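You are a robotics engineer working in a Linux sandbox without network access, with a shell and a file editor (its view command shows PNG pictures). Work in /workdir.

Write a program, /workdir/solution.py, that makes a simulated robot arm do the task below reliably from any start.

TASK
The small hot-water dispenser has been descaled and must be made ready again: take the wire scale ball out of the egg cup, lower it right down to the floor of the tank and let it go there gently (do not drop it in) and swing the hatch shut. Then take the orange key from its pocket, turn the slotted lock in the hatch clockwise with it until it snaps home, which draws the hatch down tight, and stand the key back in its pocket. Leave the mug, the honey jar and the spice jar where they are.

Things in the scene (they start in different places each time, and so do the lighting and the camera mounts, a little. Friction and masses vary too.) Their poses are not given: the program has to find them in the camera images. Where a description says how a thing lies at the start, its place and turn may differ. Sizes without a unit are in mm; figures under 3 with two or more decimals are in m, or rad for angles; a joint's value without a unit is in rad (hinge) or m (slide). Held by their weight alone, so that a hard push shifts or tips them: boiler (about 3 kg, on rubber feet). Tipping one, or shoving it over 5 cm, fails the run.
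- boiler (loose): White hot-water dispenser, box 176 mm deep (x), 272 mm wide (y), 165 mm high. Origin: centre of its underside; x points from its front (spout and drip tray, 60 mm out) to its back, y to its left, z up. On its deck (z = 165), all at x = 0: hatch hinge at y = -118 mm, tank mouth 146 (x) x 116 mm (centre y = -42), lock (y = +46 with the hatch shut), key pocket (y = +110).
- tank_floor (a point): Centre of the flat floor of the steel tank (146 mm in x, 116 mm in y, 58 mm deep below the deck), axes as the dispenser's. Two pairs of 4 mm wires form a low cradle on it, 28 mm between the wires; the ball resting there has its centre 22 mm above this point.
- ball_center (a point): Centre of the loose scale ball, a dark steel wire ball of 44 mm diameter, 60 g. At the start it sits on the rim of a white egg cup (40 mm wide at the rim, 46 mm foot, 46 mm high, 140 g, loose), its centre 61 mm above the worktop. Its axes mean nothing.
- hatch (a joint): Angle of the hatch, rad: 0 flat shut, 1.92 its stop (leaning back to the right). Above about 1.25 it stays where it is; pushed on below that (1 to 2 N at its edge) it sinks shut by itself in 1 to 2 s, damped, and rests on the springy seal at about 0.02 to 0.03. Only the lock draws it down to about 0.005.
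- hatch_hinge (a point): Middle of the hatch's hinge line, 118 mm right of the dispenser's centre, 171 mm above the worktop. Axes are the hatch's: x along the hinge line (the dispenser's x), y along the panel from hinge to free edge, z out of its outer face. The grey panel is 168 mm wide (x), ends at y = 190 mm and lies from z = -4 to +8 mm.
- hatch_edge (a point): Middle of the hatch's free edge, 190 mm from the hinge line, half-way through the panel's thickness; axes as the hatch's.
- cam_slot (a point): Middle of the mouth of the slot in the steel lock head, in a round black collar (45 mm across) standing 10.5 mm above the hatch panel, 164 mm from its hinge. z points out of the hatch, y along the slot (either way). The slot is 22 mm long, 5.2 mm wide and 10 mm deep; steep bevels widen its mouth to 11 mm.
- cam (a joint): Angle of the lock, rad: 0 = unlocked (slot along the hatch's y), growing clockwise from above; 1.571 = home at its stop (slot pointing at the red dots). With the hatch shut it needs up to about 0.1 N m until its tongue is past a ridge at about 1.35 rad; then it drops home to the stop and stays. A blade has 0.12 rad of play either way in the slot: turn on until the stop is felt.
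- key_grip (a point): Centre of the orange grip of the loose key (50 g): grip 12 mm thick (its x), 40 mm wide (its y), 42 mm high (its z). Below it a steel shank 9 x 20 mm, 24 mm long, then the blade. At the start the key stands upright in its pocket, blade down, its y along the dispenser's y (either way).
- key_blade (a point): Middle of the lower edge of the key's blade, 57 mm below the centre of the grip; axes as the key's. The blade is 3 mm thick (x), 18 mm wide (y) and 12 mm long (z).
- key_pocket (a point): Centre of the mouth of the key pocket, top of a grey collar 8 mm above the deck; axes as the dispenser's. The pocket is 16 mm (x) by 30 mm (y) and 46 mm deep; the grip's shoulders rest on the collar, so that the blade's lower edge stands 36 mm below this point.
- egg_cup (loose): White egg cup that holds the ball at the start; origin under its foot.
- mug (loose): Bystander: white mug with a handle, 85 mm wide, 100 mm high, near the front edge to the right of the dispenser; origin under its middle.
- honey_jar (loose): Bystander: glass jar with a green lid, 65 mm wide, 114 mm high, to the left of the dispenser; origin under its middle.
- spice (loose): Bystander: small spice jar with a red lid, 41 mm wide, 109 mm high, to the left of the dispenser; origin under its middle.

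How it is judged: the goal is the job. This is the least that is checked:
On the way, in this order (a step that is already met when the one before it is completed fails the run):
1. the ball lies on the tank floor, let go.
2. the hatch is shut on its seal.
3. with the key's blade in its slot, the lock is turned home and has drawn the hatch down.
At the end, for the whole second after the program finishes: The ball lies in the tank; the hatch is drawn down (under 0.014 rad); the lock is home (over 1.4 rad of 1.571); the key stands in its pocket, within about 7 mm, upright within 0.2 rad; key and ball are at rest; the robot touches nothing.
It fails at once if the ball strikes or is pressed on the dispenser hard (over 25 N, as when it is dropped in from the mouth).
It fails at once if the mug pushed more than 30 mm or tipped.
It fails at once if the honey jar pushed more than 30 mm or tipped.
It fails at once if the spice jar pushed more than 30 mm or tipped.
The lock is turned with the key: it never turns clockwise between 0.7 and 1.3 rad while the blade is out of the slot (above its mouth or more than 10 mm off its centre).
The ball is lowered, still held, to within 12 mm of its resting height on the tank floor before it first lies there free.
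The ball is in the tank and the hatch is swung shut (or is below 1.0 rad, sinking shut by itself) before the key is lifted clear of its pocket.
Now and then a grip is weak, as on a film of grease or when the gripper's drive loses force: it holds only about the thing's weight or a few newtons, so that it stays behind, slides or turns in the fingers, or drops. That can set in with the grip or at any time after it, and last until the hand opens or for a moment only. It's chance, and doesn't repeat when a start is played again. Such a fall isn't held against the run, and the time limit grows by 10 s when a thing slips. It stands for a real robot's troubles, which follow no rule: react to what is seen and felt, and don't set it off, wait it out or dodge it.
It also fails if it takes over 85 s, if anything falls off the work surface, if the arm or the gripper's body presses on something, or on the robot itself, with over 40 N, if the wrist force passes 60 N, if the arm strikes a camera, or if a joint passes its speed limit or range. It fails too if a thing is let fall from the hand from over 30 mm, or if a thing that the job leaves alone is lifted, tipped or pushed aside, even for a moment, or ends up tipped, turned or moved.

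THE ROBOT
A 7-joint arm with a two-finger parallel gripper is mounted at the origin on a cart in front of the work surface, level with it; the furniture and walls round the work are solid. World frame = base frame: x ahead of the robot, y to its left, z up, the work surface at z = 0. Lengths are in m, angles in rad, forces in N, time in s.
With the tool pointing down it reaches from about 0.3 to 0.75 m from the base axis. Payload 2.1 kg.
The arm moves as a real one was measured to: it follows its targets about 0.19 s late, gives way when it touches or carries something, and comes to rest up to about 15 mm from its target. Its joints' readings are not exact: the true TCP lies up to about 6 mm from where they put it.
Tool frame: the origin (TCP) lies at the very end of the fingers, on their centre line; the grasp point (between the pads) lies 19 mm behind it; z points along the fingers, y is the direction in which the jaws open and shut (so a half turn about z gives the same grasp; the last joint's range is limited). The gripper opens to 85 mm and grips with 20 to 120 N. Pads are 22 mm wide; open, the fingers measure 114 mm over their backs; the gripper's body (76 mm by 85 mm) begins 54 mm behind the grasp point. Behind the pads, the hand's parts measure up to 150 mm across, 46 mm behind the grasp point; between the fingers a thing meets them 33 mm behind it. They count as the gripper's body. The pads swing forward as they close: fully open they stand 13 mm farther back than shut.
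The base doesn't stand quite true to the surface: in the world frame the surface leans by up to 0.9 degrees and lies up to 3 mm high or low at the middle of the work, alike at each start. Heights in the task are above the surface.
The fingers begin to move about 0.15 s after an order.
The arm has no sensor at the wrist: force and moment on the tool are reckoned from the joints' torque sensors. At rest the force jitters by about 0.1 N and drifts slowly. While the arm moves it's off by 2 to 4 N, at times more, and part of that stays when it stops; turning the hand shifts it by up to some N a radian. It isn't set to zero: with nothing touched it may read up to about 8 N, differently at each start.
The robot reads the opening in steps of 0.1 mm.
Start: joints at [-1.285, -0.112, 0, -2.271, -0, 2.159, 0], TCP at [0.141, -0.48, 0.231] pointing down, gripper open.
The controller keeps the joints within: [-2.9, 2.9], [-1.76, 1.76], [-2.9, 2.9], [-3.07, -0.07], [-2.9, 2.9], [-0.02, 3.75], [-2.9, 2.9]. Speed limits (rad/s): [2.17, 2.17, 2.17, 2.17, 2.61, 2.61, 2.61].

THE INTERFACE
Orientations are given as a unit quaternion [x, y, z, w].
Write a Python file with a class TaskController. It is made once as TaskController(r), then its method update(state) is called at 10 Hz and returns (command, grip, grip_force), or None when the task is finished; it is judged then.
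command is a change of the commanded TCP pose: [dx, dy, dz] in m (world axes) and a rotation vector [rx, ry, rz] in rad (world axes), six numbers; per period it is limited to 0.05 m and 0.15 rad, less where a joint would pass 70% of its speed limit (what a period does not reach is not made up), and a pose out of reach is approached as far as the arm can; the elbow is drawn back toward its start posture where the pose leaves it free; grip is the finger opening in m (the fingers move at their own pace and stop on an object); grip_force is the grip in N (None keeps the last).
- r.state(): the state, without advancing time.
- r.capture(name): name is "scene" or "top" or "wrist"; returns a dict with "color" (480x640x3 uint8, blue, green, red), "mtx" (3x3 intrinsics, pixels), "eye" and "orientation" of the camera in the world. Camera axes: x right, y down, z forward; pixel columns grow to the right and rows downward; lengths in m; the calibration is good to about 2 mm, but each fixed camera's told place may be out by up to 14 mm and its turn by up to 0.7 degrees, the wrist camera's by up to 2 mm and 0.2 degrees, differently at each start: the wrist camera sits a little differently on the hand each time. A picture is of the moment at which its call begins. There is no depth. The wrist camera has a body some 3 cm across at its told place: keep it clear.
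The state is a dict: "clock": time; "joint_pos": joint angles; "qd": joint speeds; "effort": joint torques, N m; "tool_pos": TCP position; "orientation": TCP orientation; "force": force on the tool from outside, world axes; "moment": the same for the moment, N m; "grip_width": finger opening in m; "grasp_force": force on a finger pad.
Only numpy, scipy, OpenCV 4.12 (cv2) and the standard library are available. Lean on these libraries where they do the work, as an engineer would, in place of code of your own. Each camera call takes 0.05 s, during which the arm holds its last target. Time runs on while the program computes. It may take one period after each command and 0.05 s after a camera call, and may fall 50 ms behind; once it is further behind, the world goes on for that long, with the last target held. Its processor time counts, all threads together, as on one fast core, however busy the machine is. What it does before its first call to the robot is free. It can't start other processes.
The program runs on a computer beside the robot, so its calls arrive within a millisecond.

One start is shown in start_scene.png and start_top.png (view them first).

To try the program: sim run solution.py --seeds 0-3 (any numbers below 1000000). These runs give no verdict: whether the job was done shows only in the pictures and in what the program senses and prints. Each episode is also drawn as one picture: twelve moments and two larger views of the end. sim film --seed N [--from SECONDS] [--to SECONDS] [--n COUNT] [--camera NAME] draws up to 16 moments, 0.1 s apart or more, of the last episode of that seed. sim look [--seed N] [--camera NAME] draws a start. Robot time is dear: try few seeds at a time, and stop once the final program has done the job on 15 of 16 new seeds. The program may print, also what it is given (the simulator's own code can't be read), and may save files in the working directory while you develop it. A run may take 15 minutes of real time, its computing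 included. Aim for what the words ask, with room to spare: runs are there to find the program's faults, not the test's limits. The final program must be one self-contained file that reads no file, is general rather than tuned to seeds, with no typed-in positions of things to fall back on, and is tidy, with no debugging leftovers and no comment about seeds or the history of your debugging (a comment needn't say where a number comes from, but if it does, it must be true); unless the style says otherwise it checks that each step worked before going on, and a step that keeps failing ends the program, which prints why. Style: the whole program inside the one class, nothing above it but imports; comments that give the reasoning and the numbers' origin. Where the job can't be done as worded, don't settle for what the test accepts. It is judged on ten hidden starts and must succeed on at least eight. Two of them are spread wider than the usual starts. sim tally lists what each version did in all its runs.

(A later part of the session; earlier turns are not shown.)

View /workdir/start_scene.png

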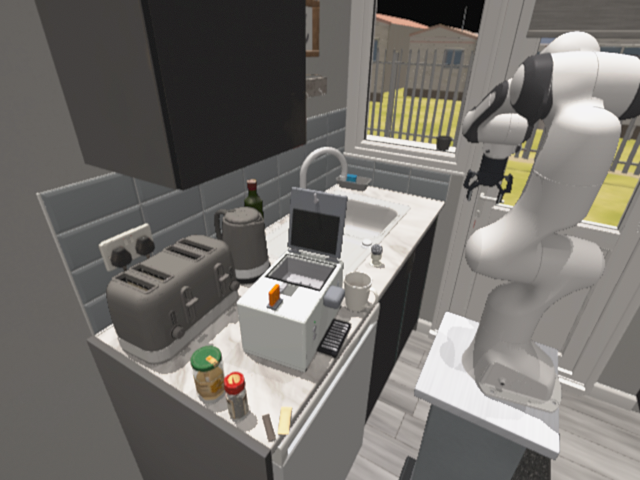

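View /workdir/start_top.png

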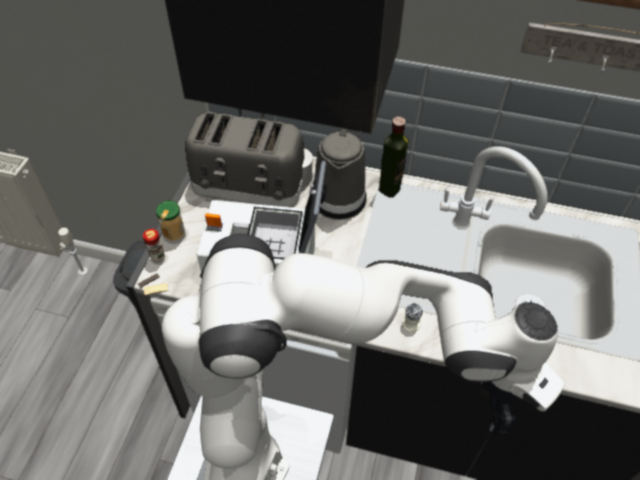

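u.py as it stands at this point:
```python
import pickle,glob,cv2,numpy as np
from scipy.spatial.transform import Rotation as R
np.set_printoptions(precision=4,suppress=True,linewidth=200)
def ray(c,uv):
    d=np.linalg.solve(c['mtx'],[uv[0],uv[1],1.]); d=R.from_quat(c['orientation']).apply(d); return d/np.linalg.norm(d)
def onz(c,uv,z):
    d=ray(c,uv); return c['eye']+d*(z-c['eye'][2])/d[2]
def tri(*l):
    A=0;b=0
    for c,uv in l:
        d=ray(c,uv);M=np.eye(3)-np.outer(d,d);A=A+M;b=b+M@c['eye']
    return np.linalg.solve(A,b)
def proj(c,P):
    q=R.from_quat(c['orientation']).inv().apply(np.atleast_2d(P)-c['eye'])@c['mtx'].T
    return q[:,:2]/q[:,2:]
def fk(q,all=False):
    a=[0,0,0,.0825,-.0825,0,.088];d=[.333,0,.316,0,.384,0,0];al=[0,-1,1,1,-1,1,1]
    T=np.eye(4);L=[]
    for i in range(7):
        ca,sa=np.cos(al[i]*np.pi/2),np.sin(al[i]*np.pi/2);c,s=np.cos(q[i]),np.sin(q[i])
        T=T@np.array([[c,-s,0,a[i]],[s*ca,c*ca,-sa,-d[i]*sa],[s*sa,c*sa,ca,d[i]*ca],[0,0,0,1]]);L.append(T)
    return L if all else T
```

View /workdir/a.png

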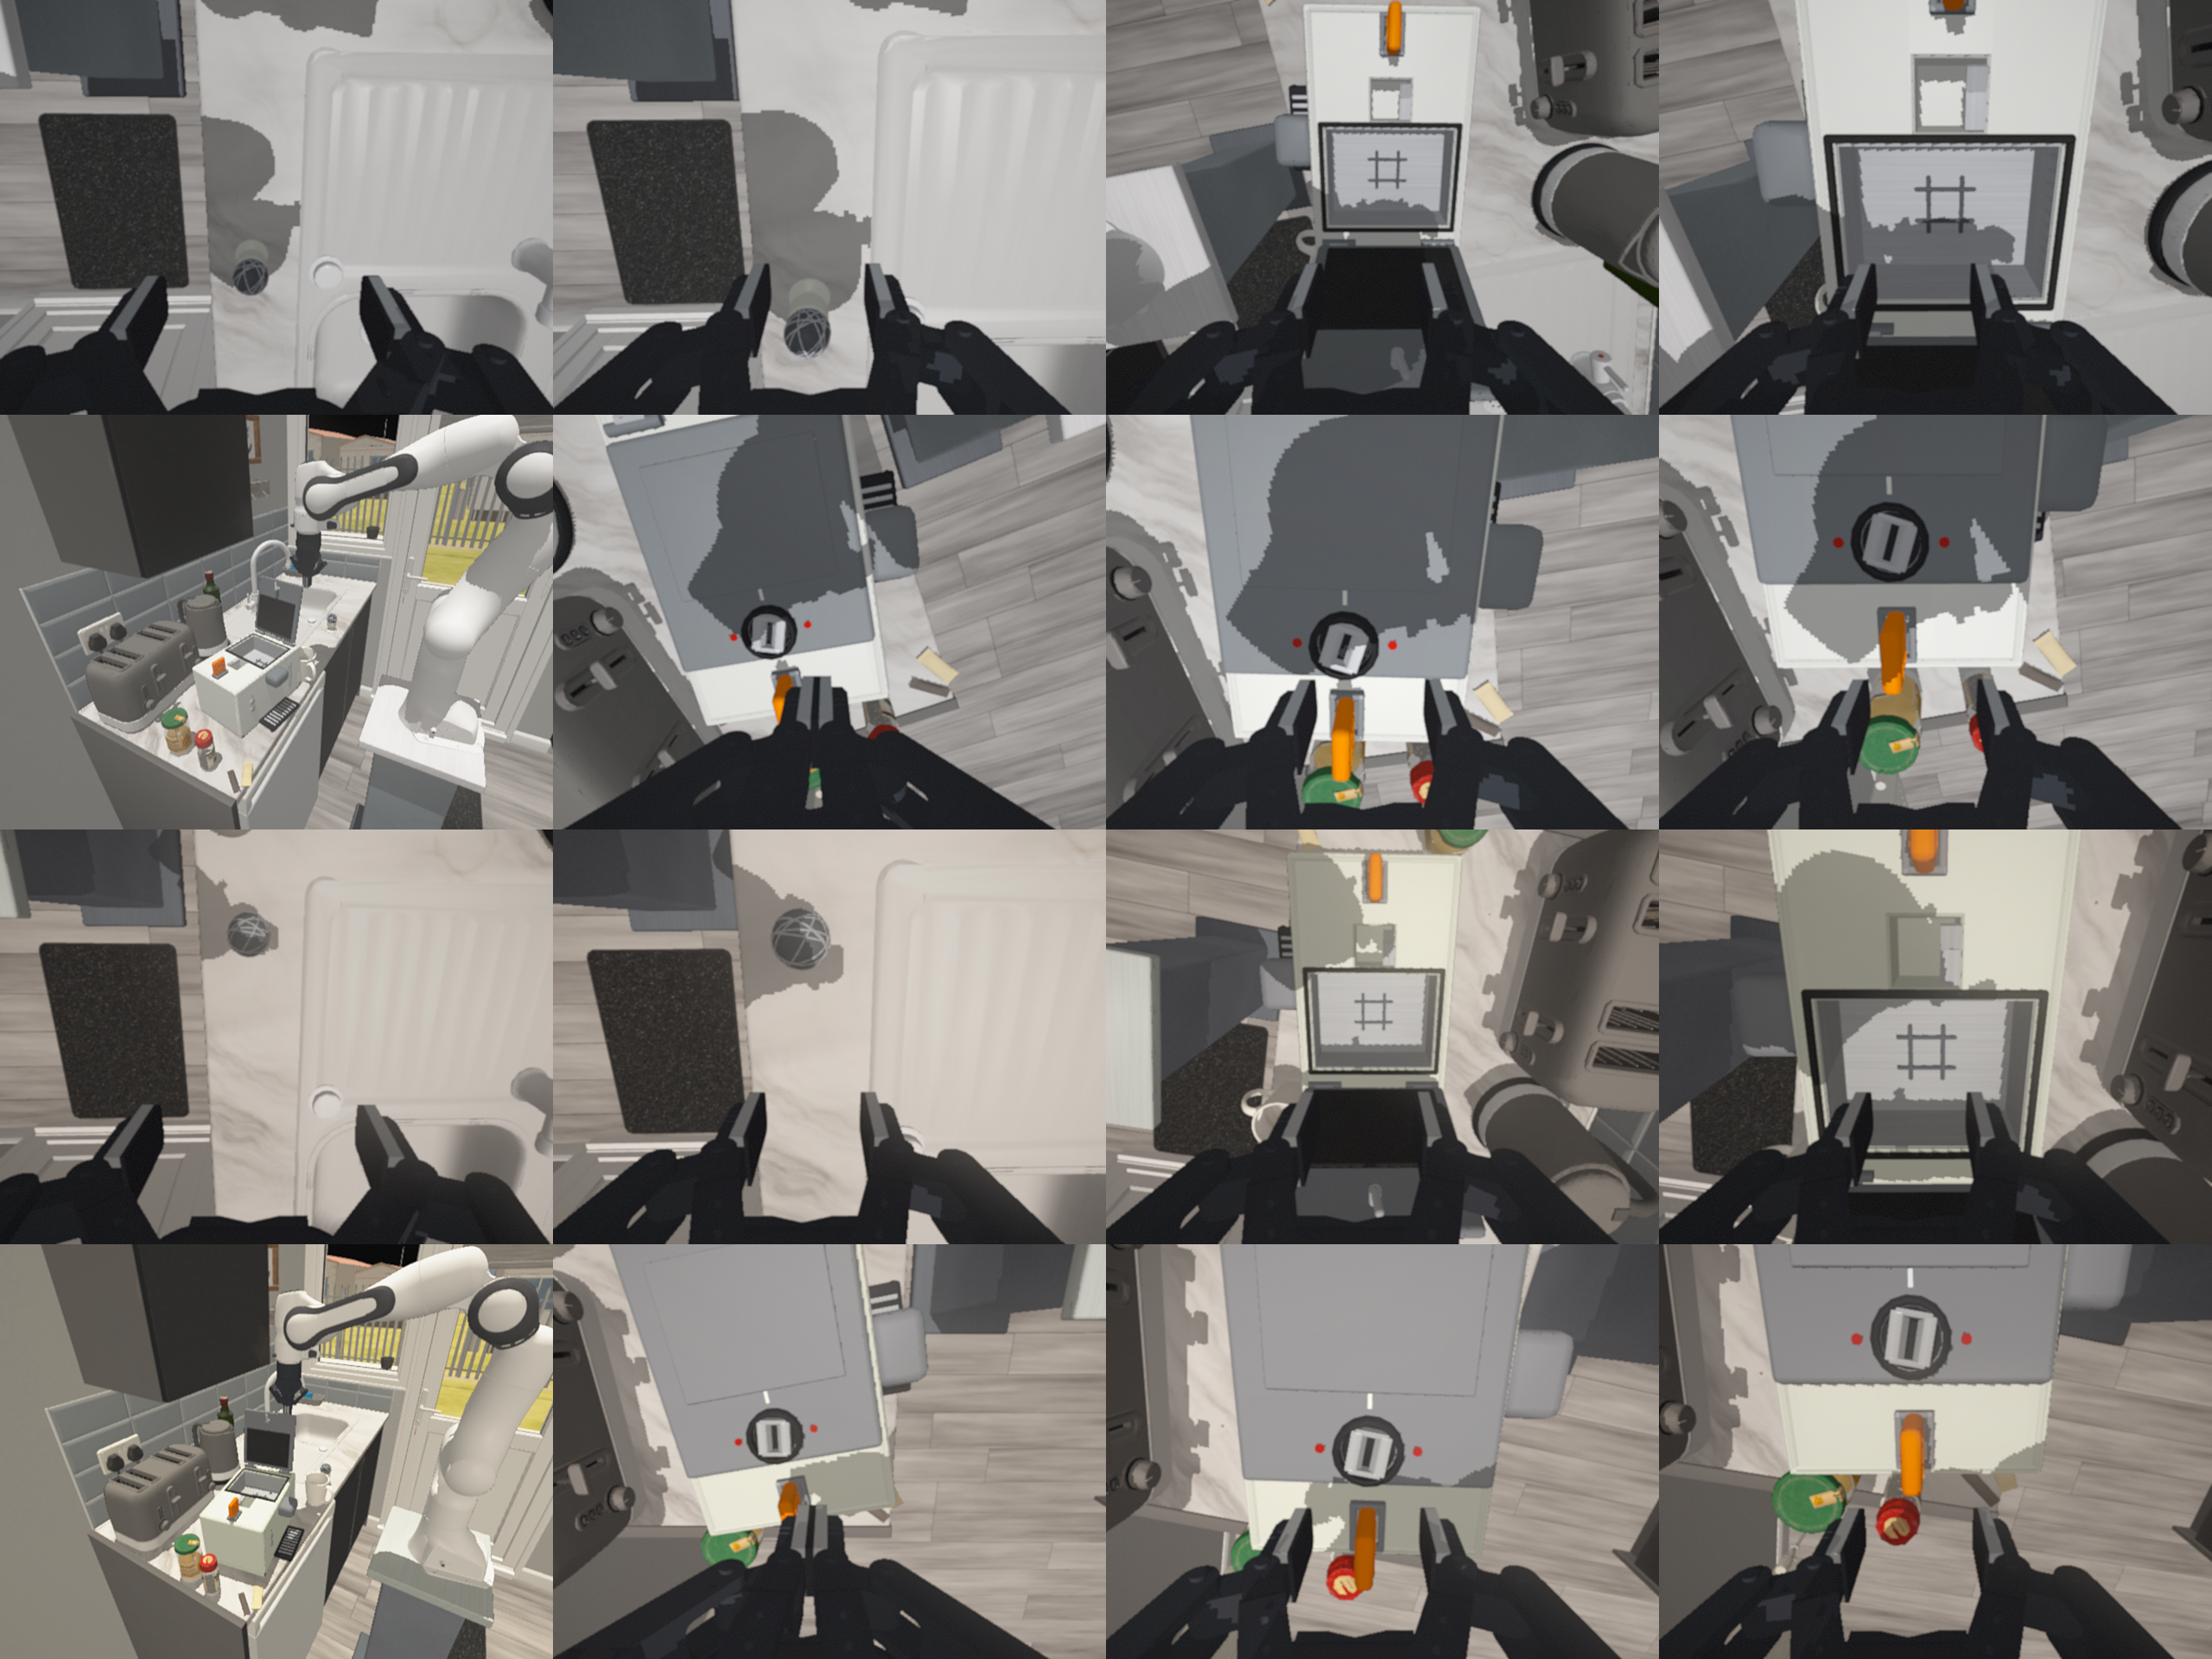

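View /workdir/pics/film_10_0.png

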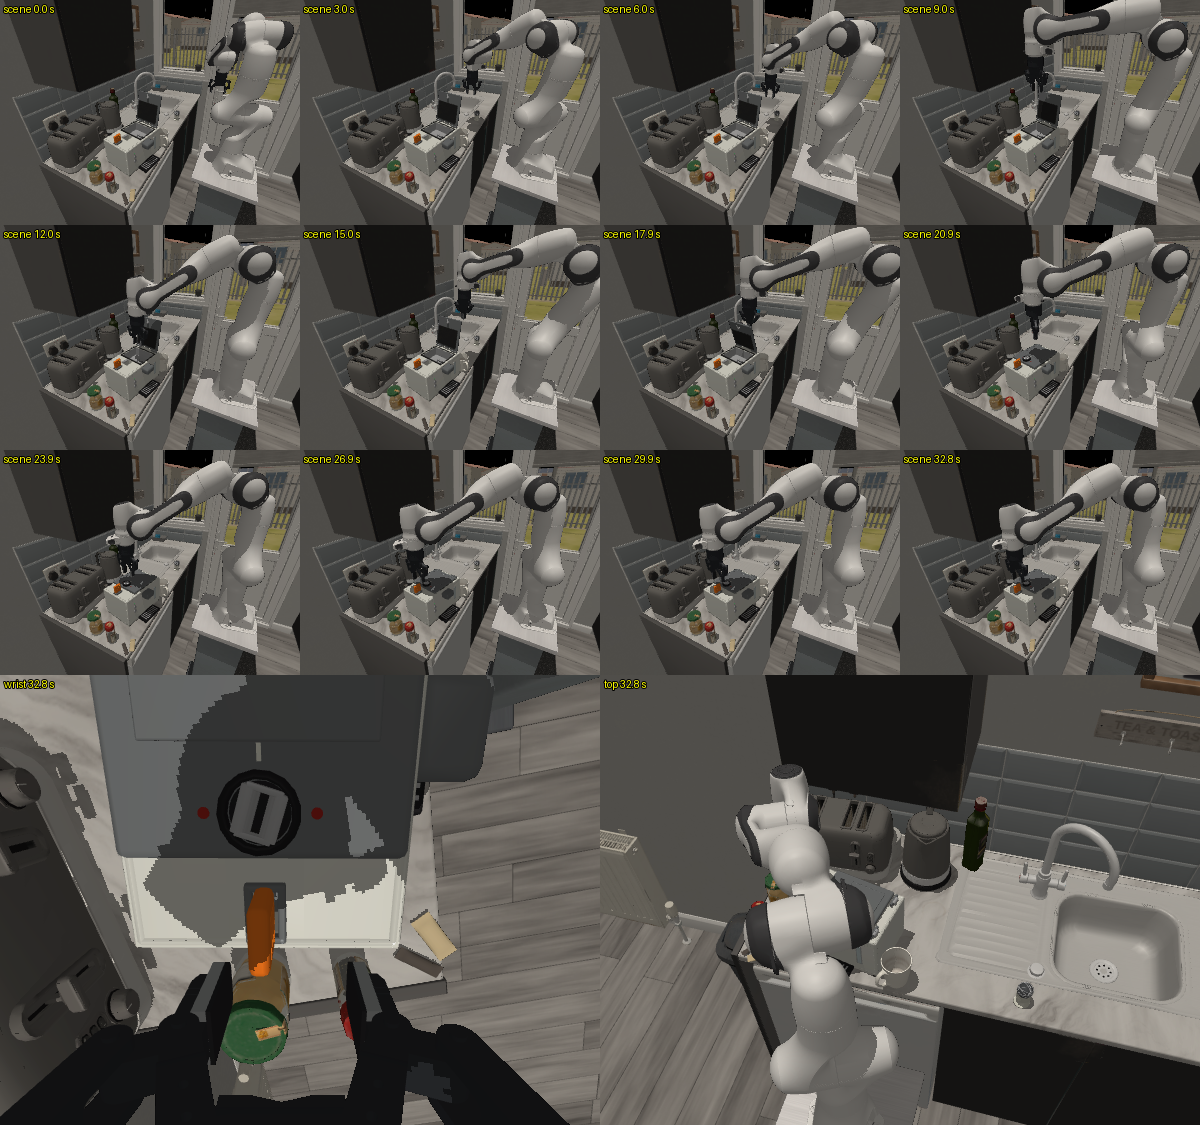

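```bash
cd /workdir; cat >> u.py <<'E'
def plan(c,ctr,yaw,half,res):
    t=np.arange(-half,half+res/2,res);X,Y=np.meshgrid(t,-t)
    P=R.from_euler('z',yaw).apply(np.c_[X.ravel(),Y.ravel(),0*X.ravel()])+ctr
    uv=proj(c,P).reshape(len(t),len(t),2).astype(np.float32)
    return cv2.remap(c['color'],uv,None,cv2.INTER_CUBIC)
E
cat > v4.py <<'E'
from u import *
from scipy import ndimage,optimize
o=[]
def dots(c):
    im=c['color'].astype(np.float32);r=(im[...,2]-np.maximum(im[...,1],im[...,0]))/(im[...,2]+10)
    m=((r>.35)&(im[...,1]-im[...,0]<.15*im[...,2])).astype(np.uint8);n,l,s,ce=cv2.connectedComponentsWithStats(m)
    return sorted([tuple(ce[i]) for i in range(1,n) if 30<s[i,4]<250 and ce[i][1]<280])
for f in sorted(glob.glob('d/p1_*')):
    log,pics,B,yaw=pickle.load(open(f,'rb'));print(B,yaw)
    Rz=R.from_euler('z',yaw)
    ns=('lock_hi','lock_lo','key');dd=[dots(pics[n]) for n in ns]
    P=[tri(*[(pics[n],d[k]) for n,d in zip(ns,dd)]) for k in (0,-1)];print('tri',P,np.linalg.norm(P[0]-P[1]))
    for n,d in zip(ns,dd):
        a,b=[onz(pics[n],d[k],.1835) for k in (0,-1)];print(n,len(d),(a+b)/2,np.linalg.norm(a-b),np.arctan2(*(a-b)[1::-1]))
    L=(a+b)/2+[0,0,.010];y2=np.arctan2(*(a-b)[1::-1])
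    row=[plan(pics['key'],L,y2,.04,.0002),plan(pics['lock_lo'],L,y2,.04,.0002),plan(pics['key'],L+Rz.apply([0,.064,.215-L[2]]),y2,.04,.0002)]
    T=L+Rz.apply([0,-.088,.167-L[2]])
    for n in('tank_hi','tank_lo'):
        im=plan(pics[n],T,y2,.1,.0005);cv2.rectangle(im,(200-146,200-116),(200+146,200+116),(0,0,255));row.append(im)
    o.append(np.hstack(row))
    c=pics['low']['color'];u,v=(295,385) if len(o)==1 else (287,126)
    z=lambda im:cv2.resize(im,(401,401),interpolation=cv2.INTER_CUBIC)
    g=lambda im:(255*(im/255.)**.6).astype(np.uint8)
    o.append(np.hstack([z(c[v-50:v+50,u-50:u+50]),z(pics['key']['color'][180:330,210:360]),z(g(pics['lock_hi']['color'][280:400,240:360])),z(g(pics['key']['color'][280:400,170:290])),z(g(pics['key']['color'][280:400,330:450]))]))
cv2.imwrite('a.png',np.vstack(o))
c=pics['lock_hi'];st=c['st'];print(proj(c,st['tool_pos']+R.from_quat(st['orientation']).apply([[-.011,0,0],[.011,0,0],[-.011,0,-.038]])))
E
python3 v4.py
```

View /workdir/a.png

```text
[0.4899 0.1488 0.    ] -0.1899999999999995
tri [array([0.5472, 0.1878, 0.1848]), array([0.4863, 0.1994, 0.1855])] 0.06200563388095915
lock_hi 2 [0.5179 0.1933 0.1835] 0.06228533891917916 -0.19445895074619088
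lock_lo 2 [0.5163 0.1945 0.1835] 0.062292643835145836 -0.1907267831706128
key 2 [0.517  0.1944 0.1835] 0.06251021553176318 -0.1917957215275301
[0.4971 0.2167 0.    ] 0.18500000000000083
tri [array([0.528 , 0.2545, 0.1843]), array([0.4668, 0.2433, 0.1849])] 0.062157866034335256
lock_hi 2 [0.4983 0.2483 0.1835] 0.06235996471194967 0.17989106646348055
lock_lo 2 [0.4966 0.2496 0.1835] 0.06230527445223257 0.17981459085693902
key 2 [0.4974 0.2495 0.1835] 0.06262604370606928 0.18149536931573154
[[304.6722 291.458 ]
 [305.1877 338.3033]
 [301.2324 346.0236]]
```

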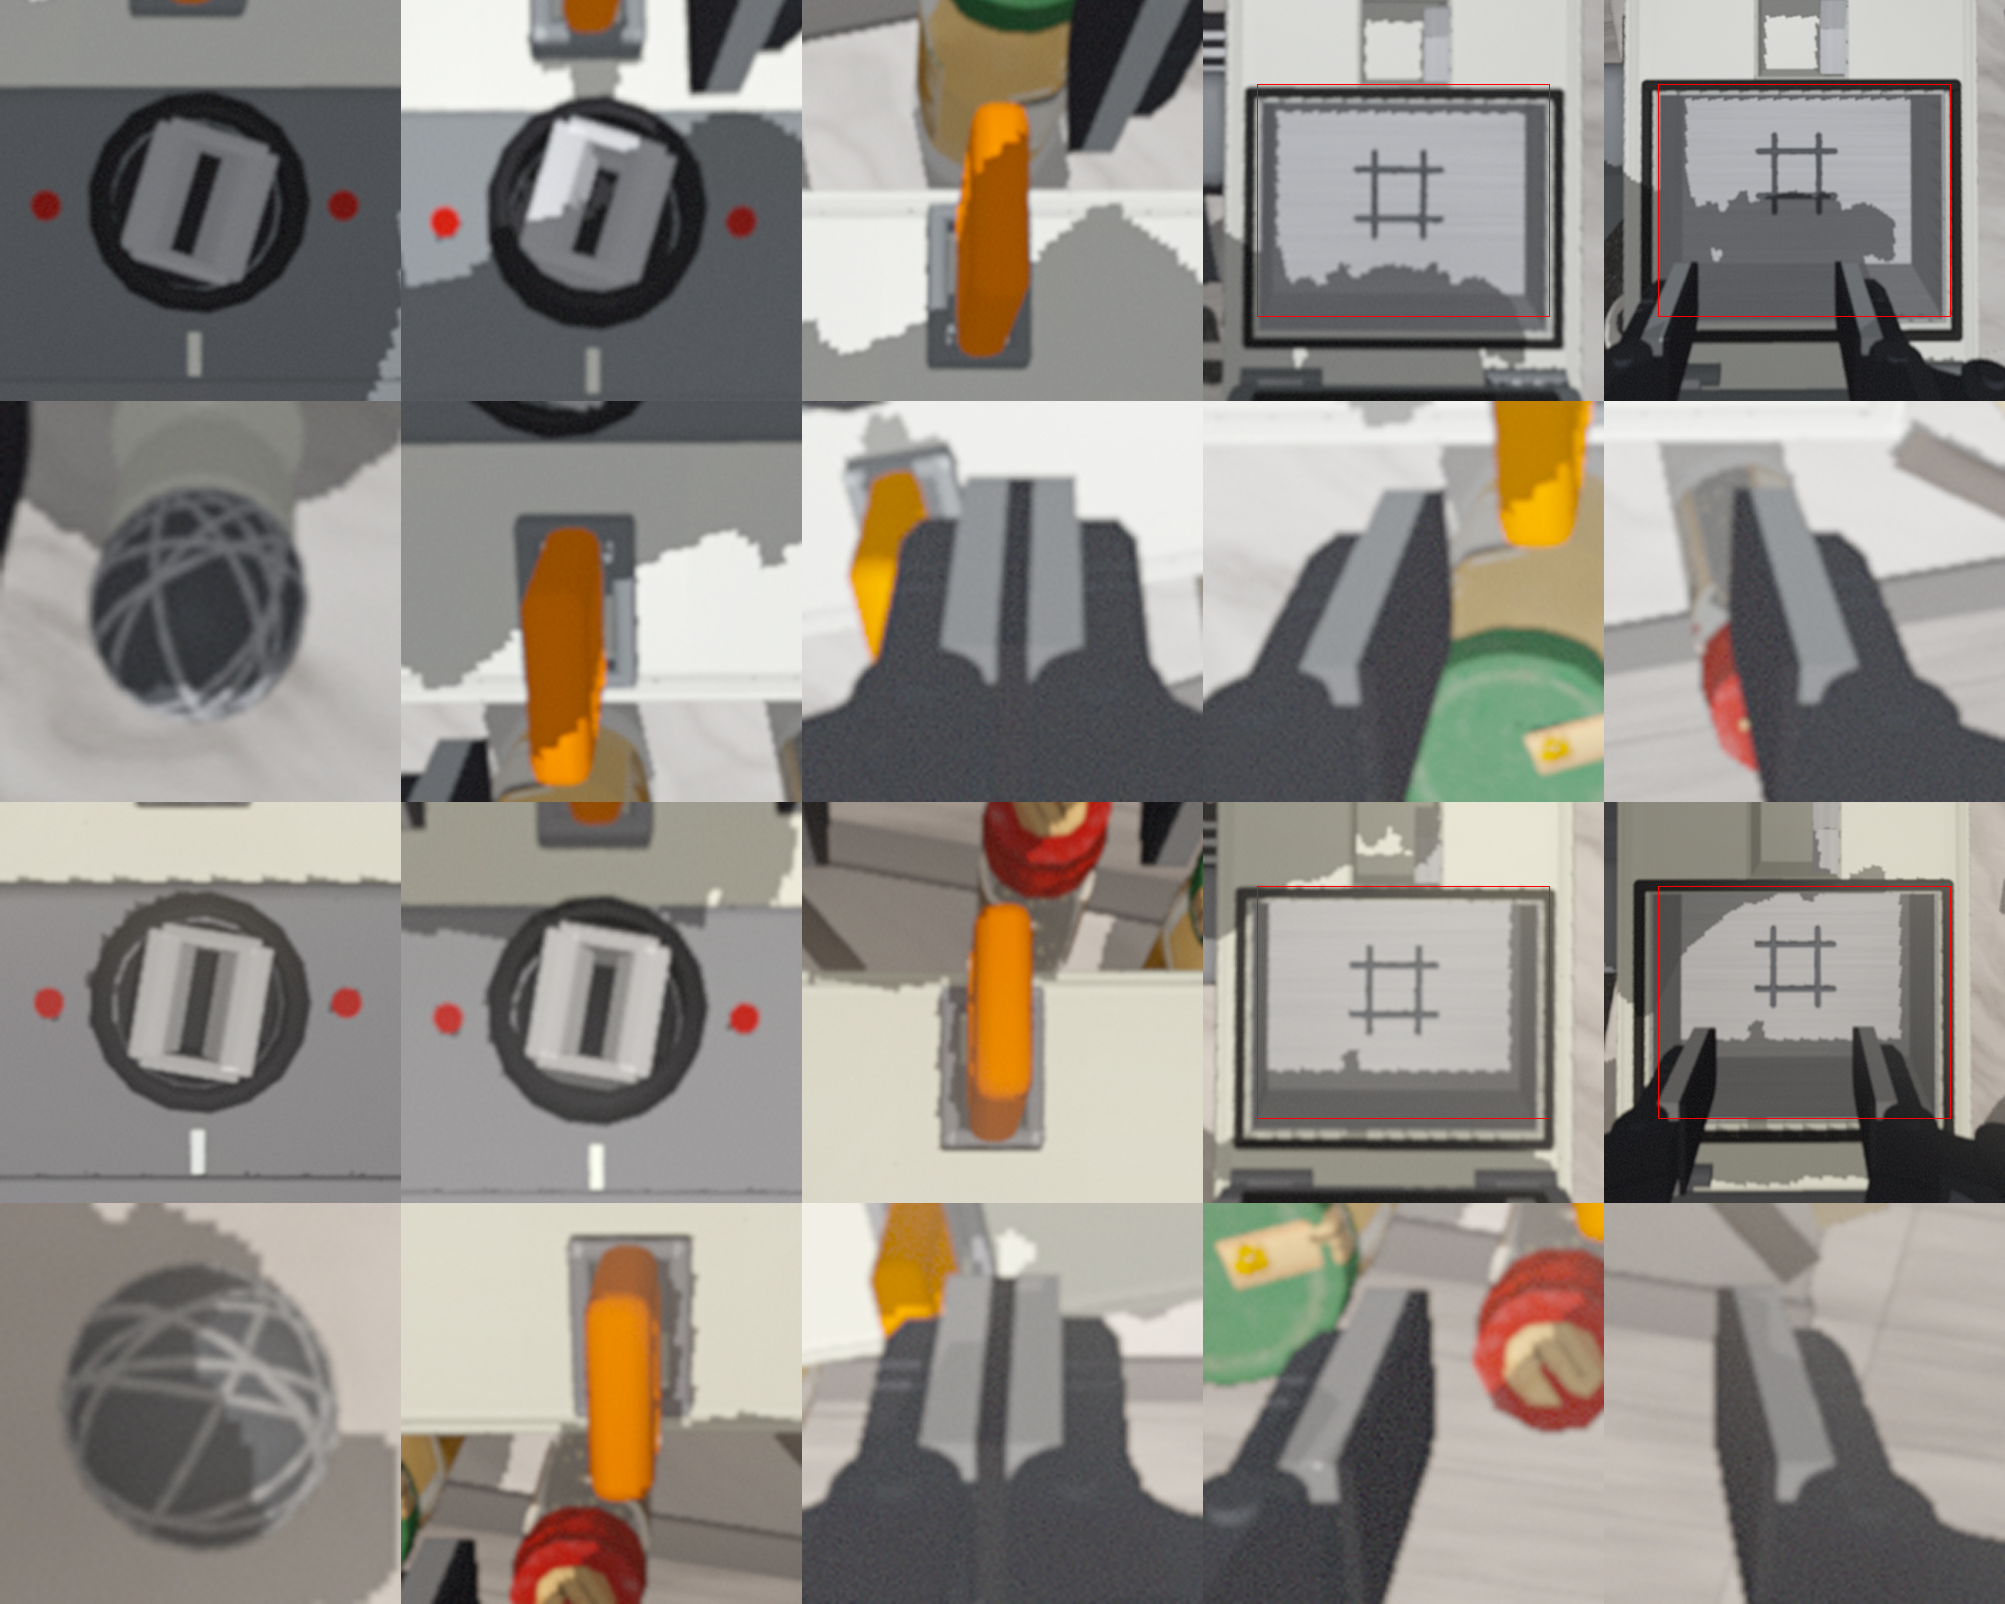

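```bash
cd /workdir; cat > v5.py <<'E'
from u import *
for f in sorted(glob.glob('d/p1_*')):
    log,pics,B,yaw=pickle.load(open(f,'rb'))
    P=np.array([l['tool_pos'] for l in log]);C=np.array([l['cmd'] for l in log])
    k=np.arange(8,180);A=np.stack([np.diff(C,axis=0)[k-j].ravel() for j in range(1,8)],1)
    print(np.linalg.lstsq(A,np.diff(P,axis=0)[k].ravel(),rcond=None)[0])
    print(np.array([l['effort'][6] for l in log[170:260:2]]).round(2))
    print(log[-1]['joint_pos'],log[110]['joint_pos'])
    im=pics['key']['color'];h=cv2.cvtColor(im,cv2.COLOR_BGR2HSV)
    for u in (271,292):print([tuple(map(int,h[v,u])) for v in range(230,350,10)])
E
python3 v5.py
```

```text
[-0.086   0.3636  0.3823  0.3339  0.1615 -0.1144 -0.0575]
[ 0.33  0.44  0.43  0.46  0.35  0.33 -0.53 -0.53 -0.38 -0.38 -0.23 -0.1  -0.13 -0.36 -0.38 -0.3  -0.13 -0.05  0.12  0.15 -0.02 -0.05 -0.05 -0.03 -0.08  0.01 -0.02  0.09  0.06  0.05 -0.02  0.02  0.04
  0.04  0.41  0.77  0.75  0.74  0.7   0.76  0.74  0.77  0.78  0.77  0.75]
[ 0.463   0.0911  0.007  -1.9882 -0.0026  2.0783 -0.9119] [ 0.0812 -0.129   0.1475 -2.2655  0.0226  2.1373  1.976 ]
[(16, 255, 150), (16, 255, 150), (16, 255, 152), (16, 255, 159), (16, 255, 160), (16, 255, 159), (15, 255, 159), (16, 255, 159), (18, 255, 249), (18, 255, 245), (19, 128, 146), (20, 119, 146)]
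[(111, 20, 88), (100, 18, 86), (101, 13, 155), (103, 15, 154), (105, 14, 151), (103, 15, 151), (42, 5, 235), (0, 2, 136), (19, 105, 138), (19, 119, 139), (19, 114, 141), (19, 127, 143)]
[-0.0583  0.2986  0.4394  0.3173  0.1814 -0.1426 -0.0499]
[ 0.34  0.37  0.33  0.45  0.37  0.25 -0.49 -0.5  -0.49 -0.24 -0.24 -0.23 -0.19 -0.39 -0.33 -0.33 -0.2  -0.04 -0.02  0.14  0.01  0.01  0.02  0.    0.05  0.05 -0.06  0.13  0.04  0.04 -0.11 -0.12  0.1
  0.13  0.43  0.69  0.66  0.61  0.63  0.57  0.51  0.59  0.63  0.57  0.54]
[ 0.5855  0.1037  0.0158 -1.9701 -0.0039  2.0735 -1.1539] [ 0.1899 -0.0117  0.1571 -2.1313  0.0018  2.1191  1.7314]
[(25, 22, 220), (25, 22, 220), (27, 21, 219), (27, 23, 207), (17, 48, 107), (17, 35, 102), (16, 38, 102), (3, 216, 143), (2, 215, 180), (18, 121, 183), (8, 175, 118), (10, 159, 125)]
[(18, 255, 235), (17, 255, 235), (17, 255, 234), (17, 255, 233), (17, 255, 233), (17, 255, 233), (16, 255, 201), (4, 188, 99), (3, 197, 97), (1, 181, 113), (2, 217, 113), (8, 56, 145)]
```

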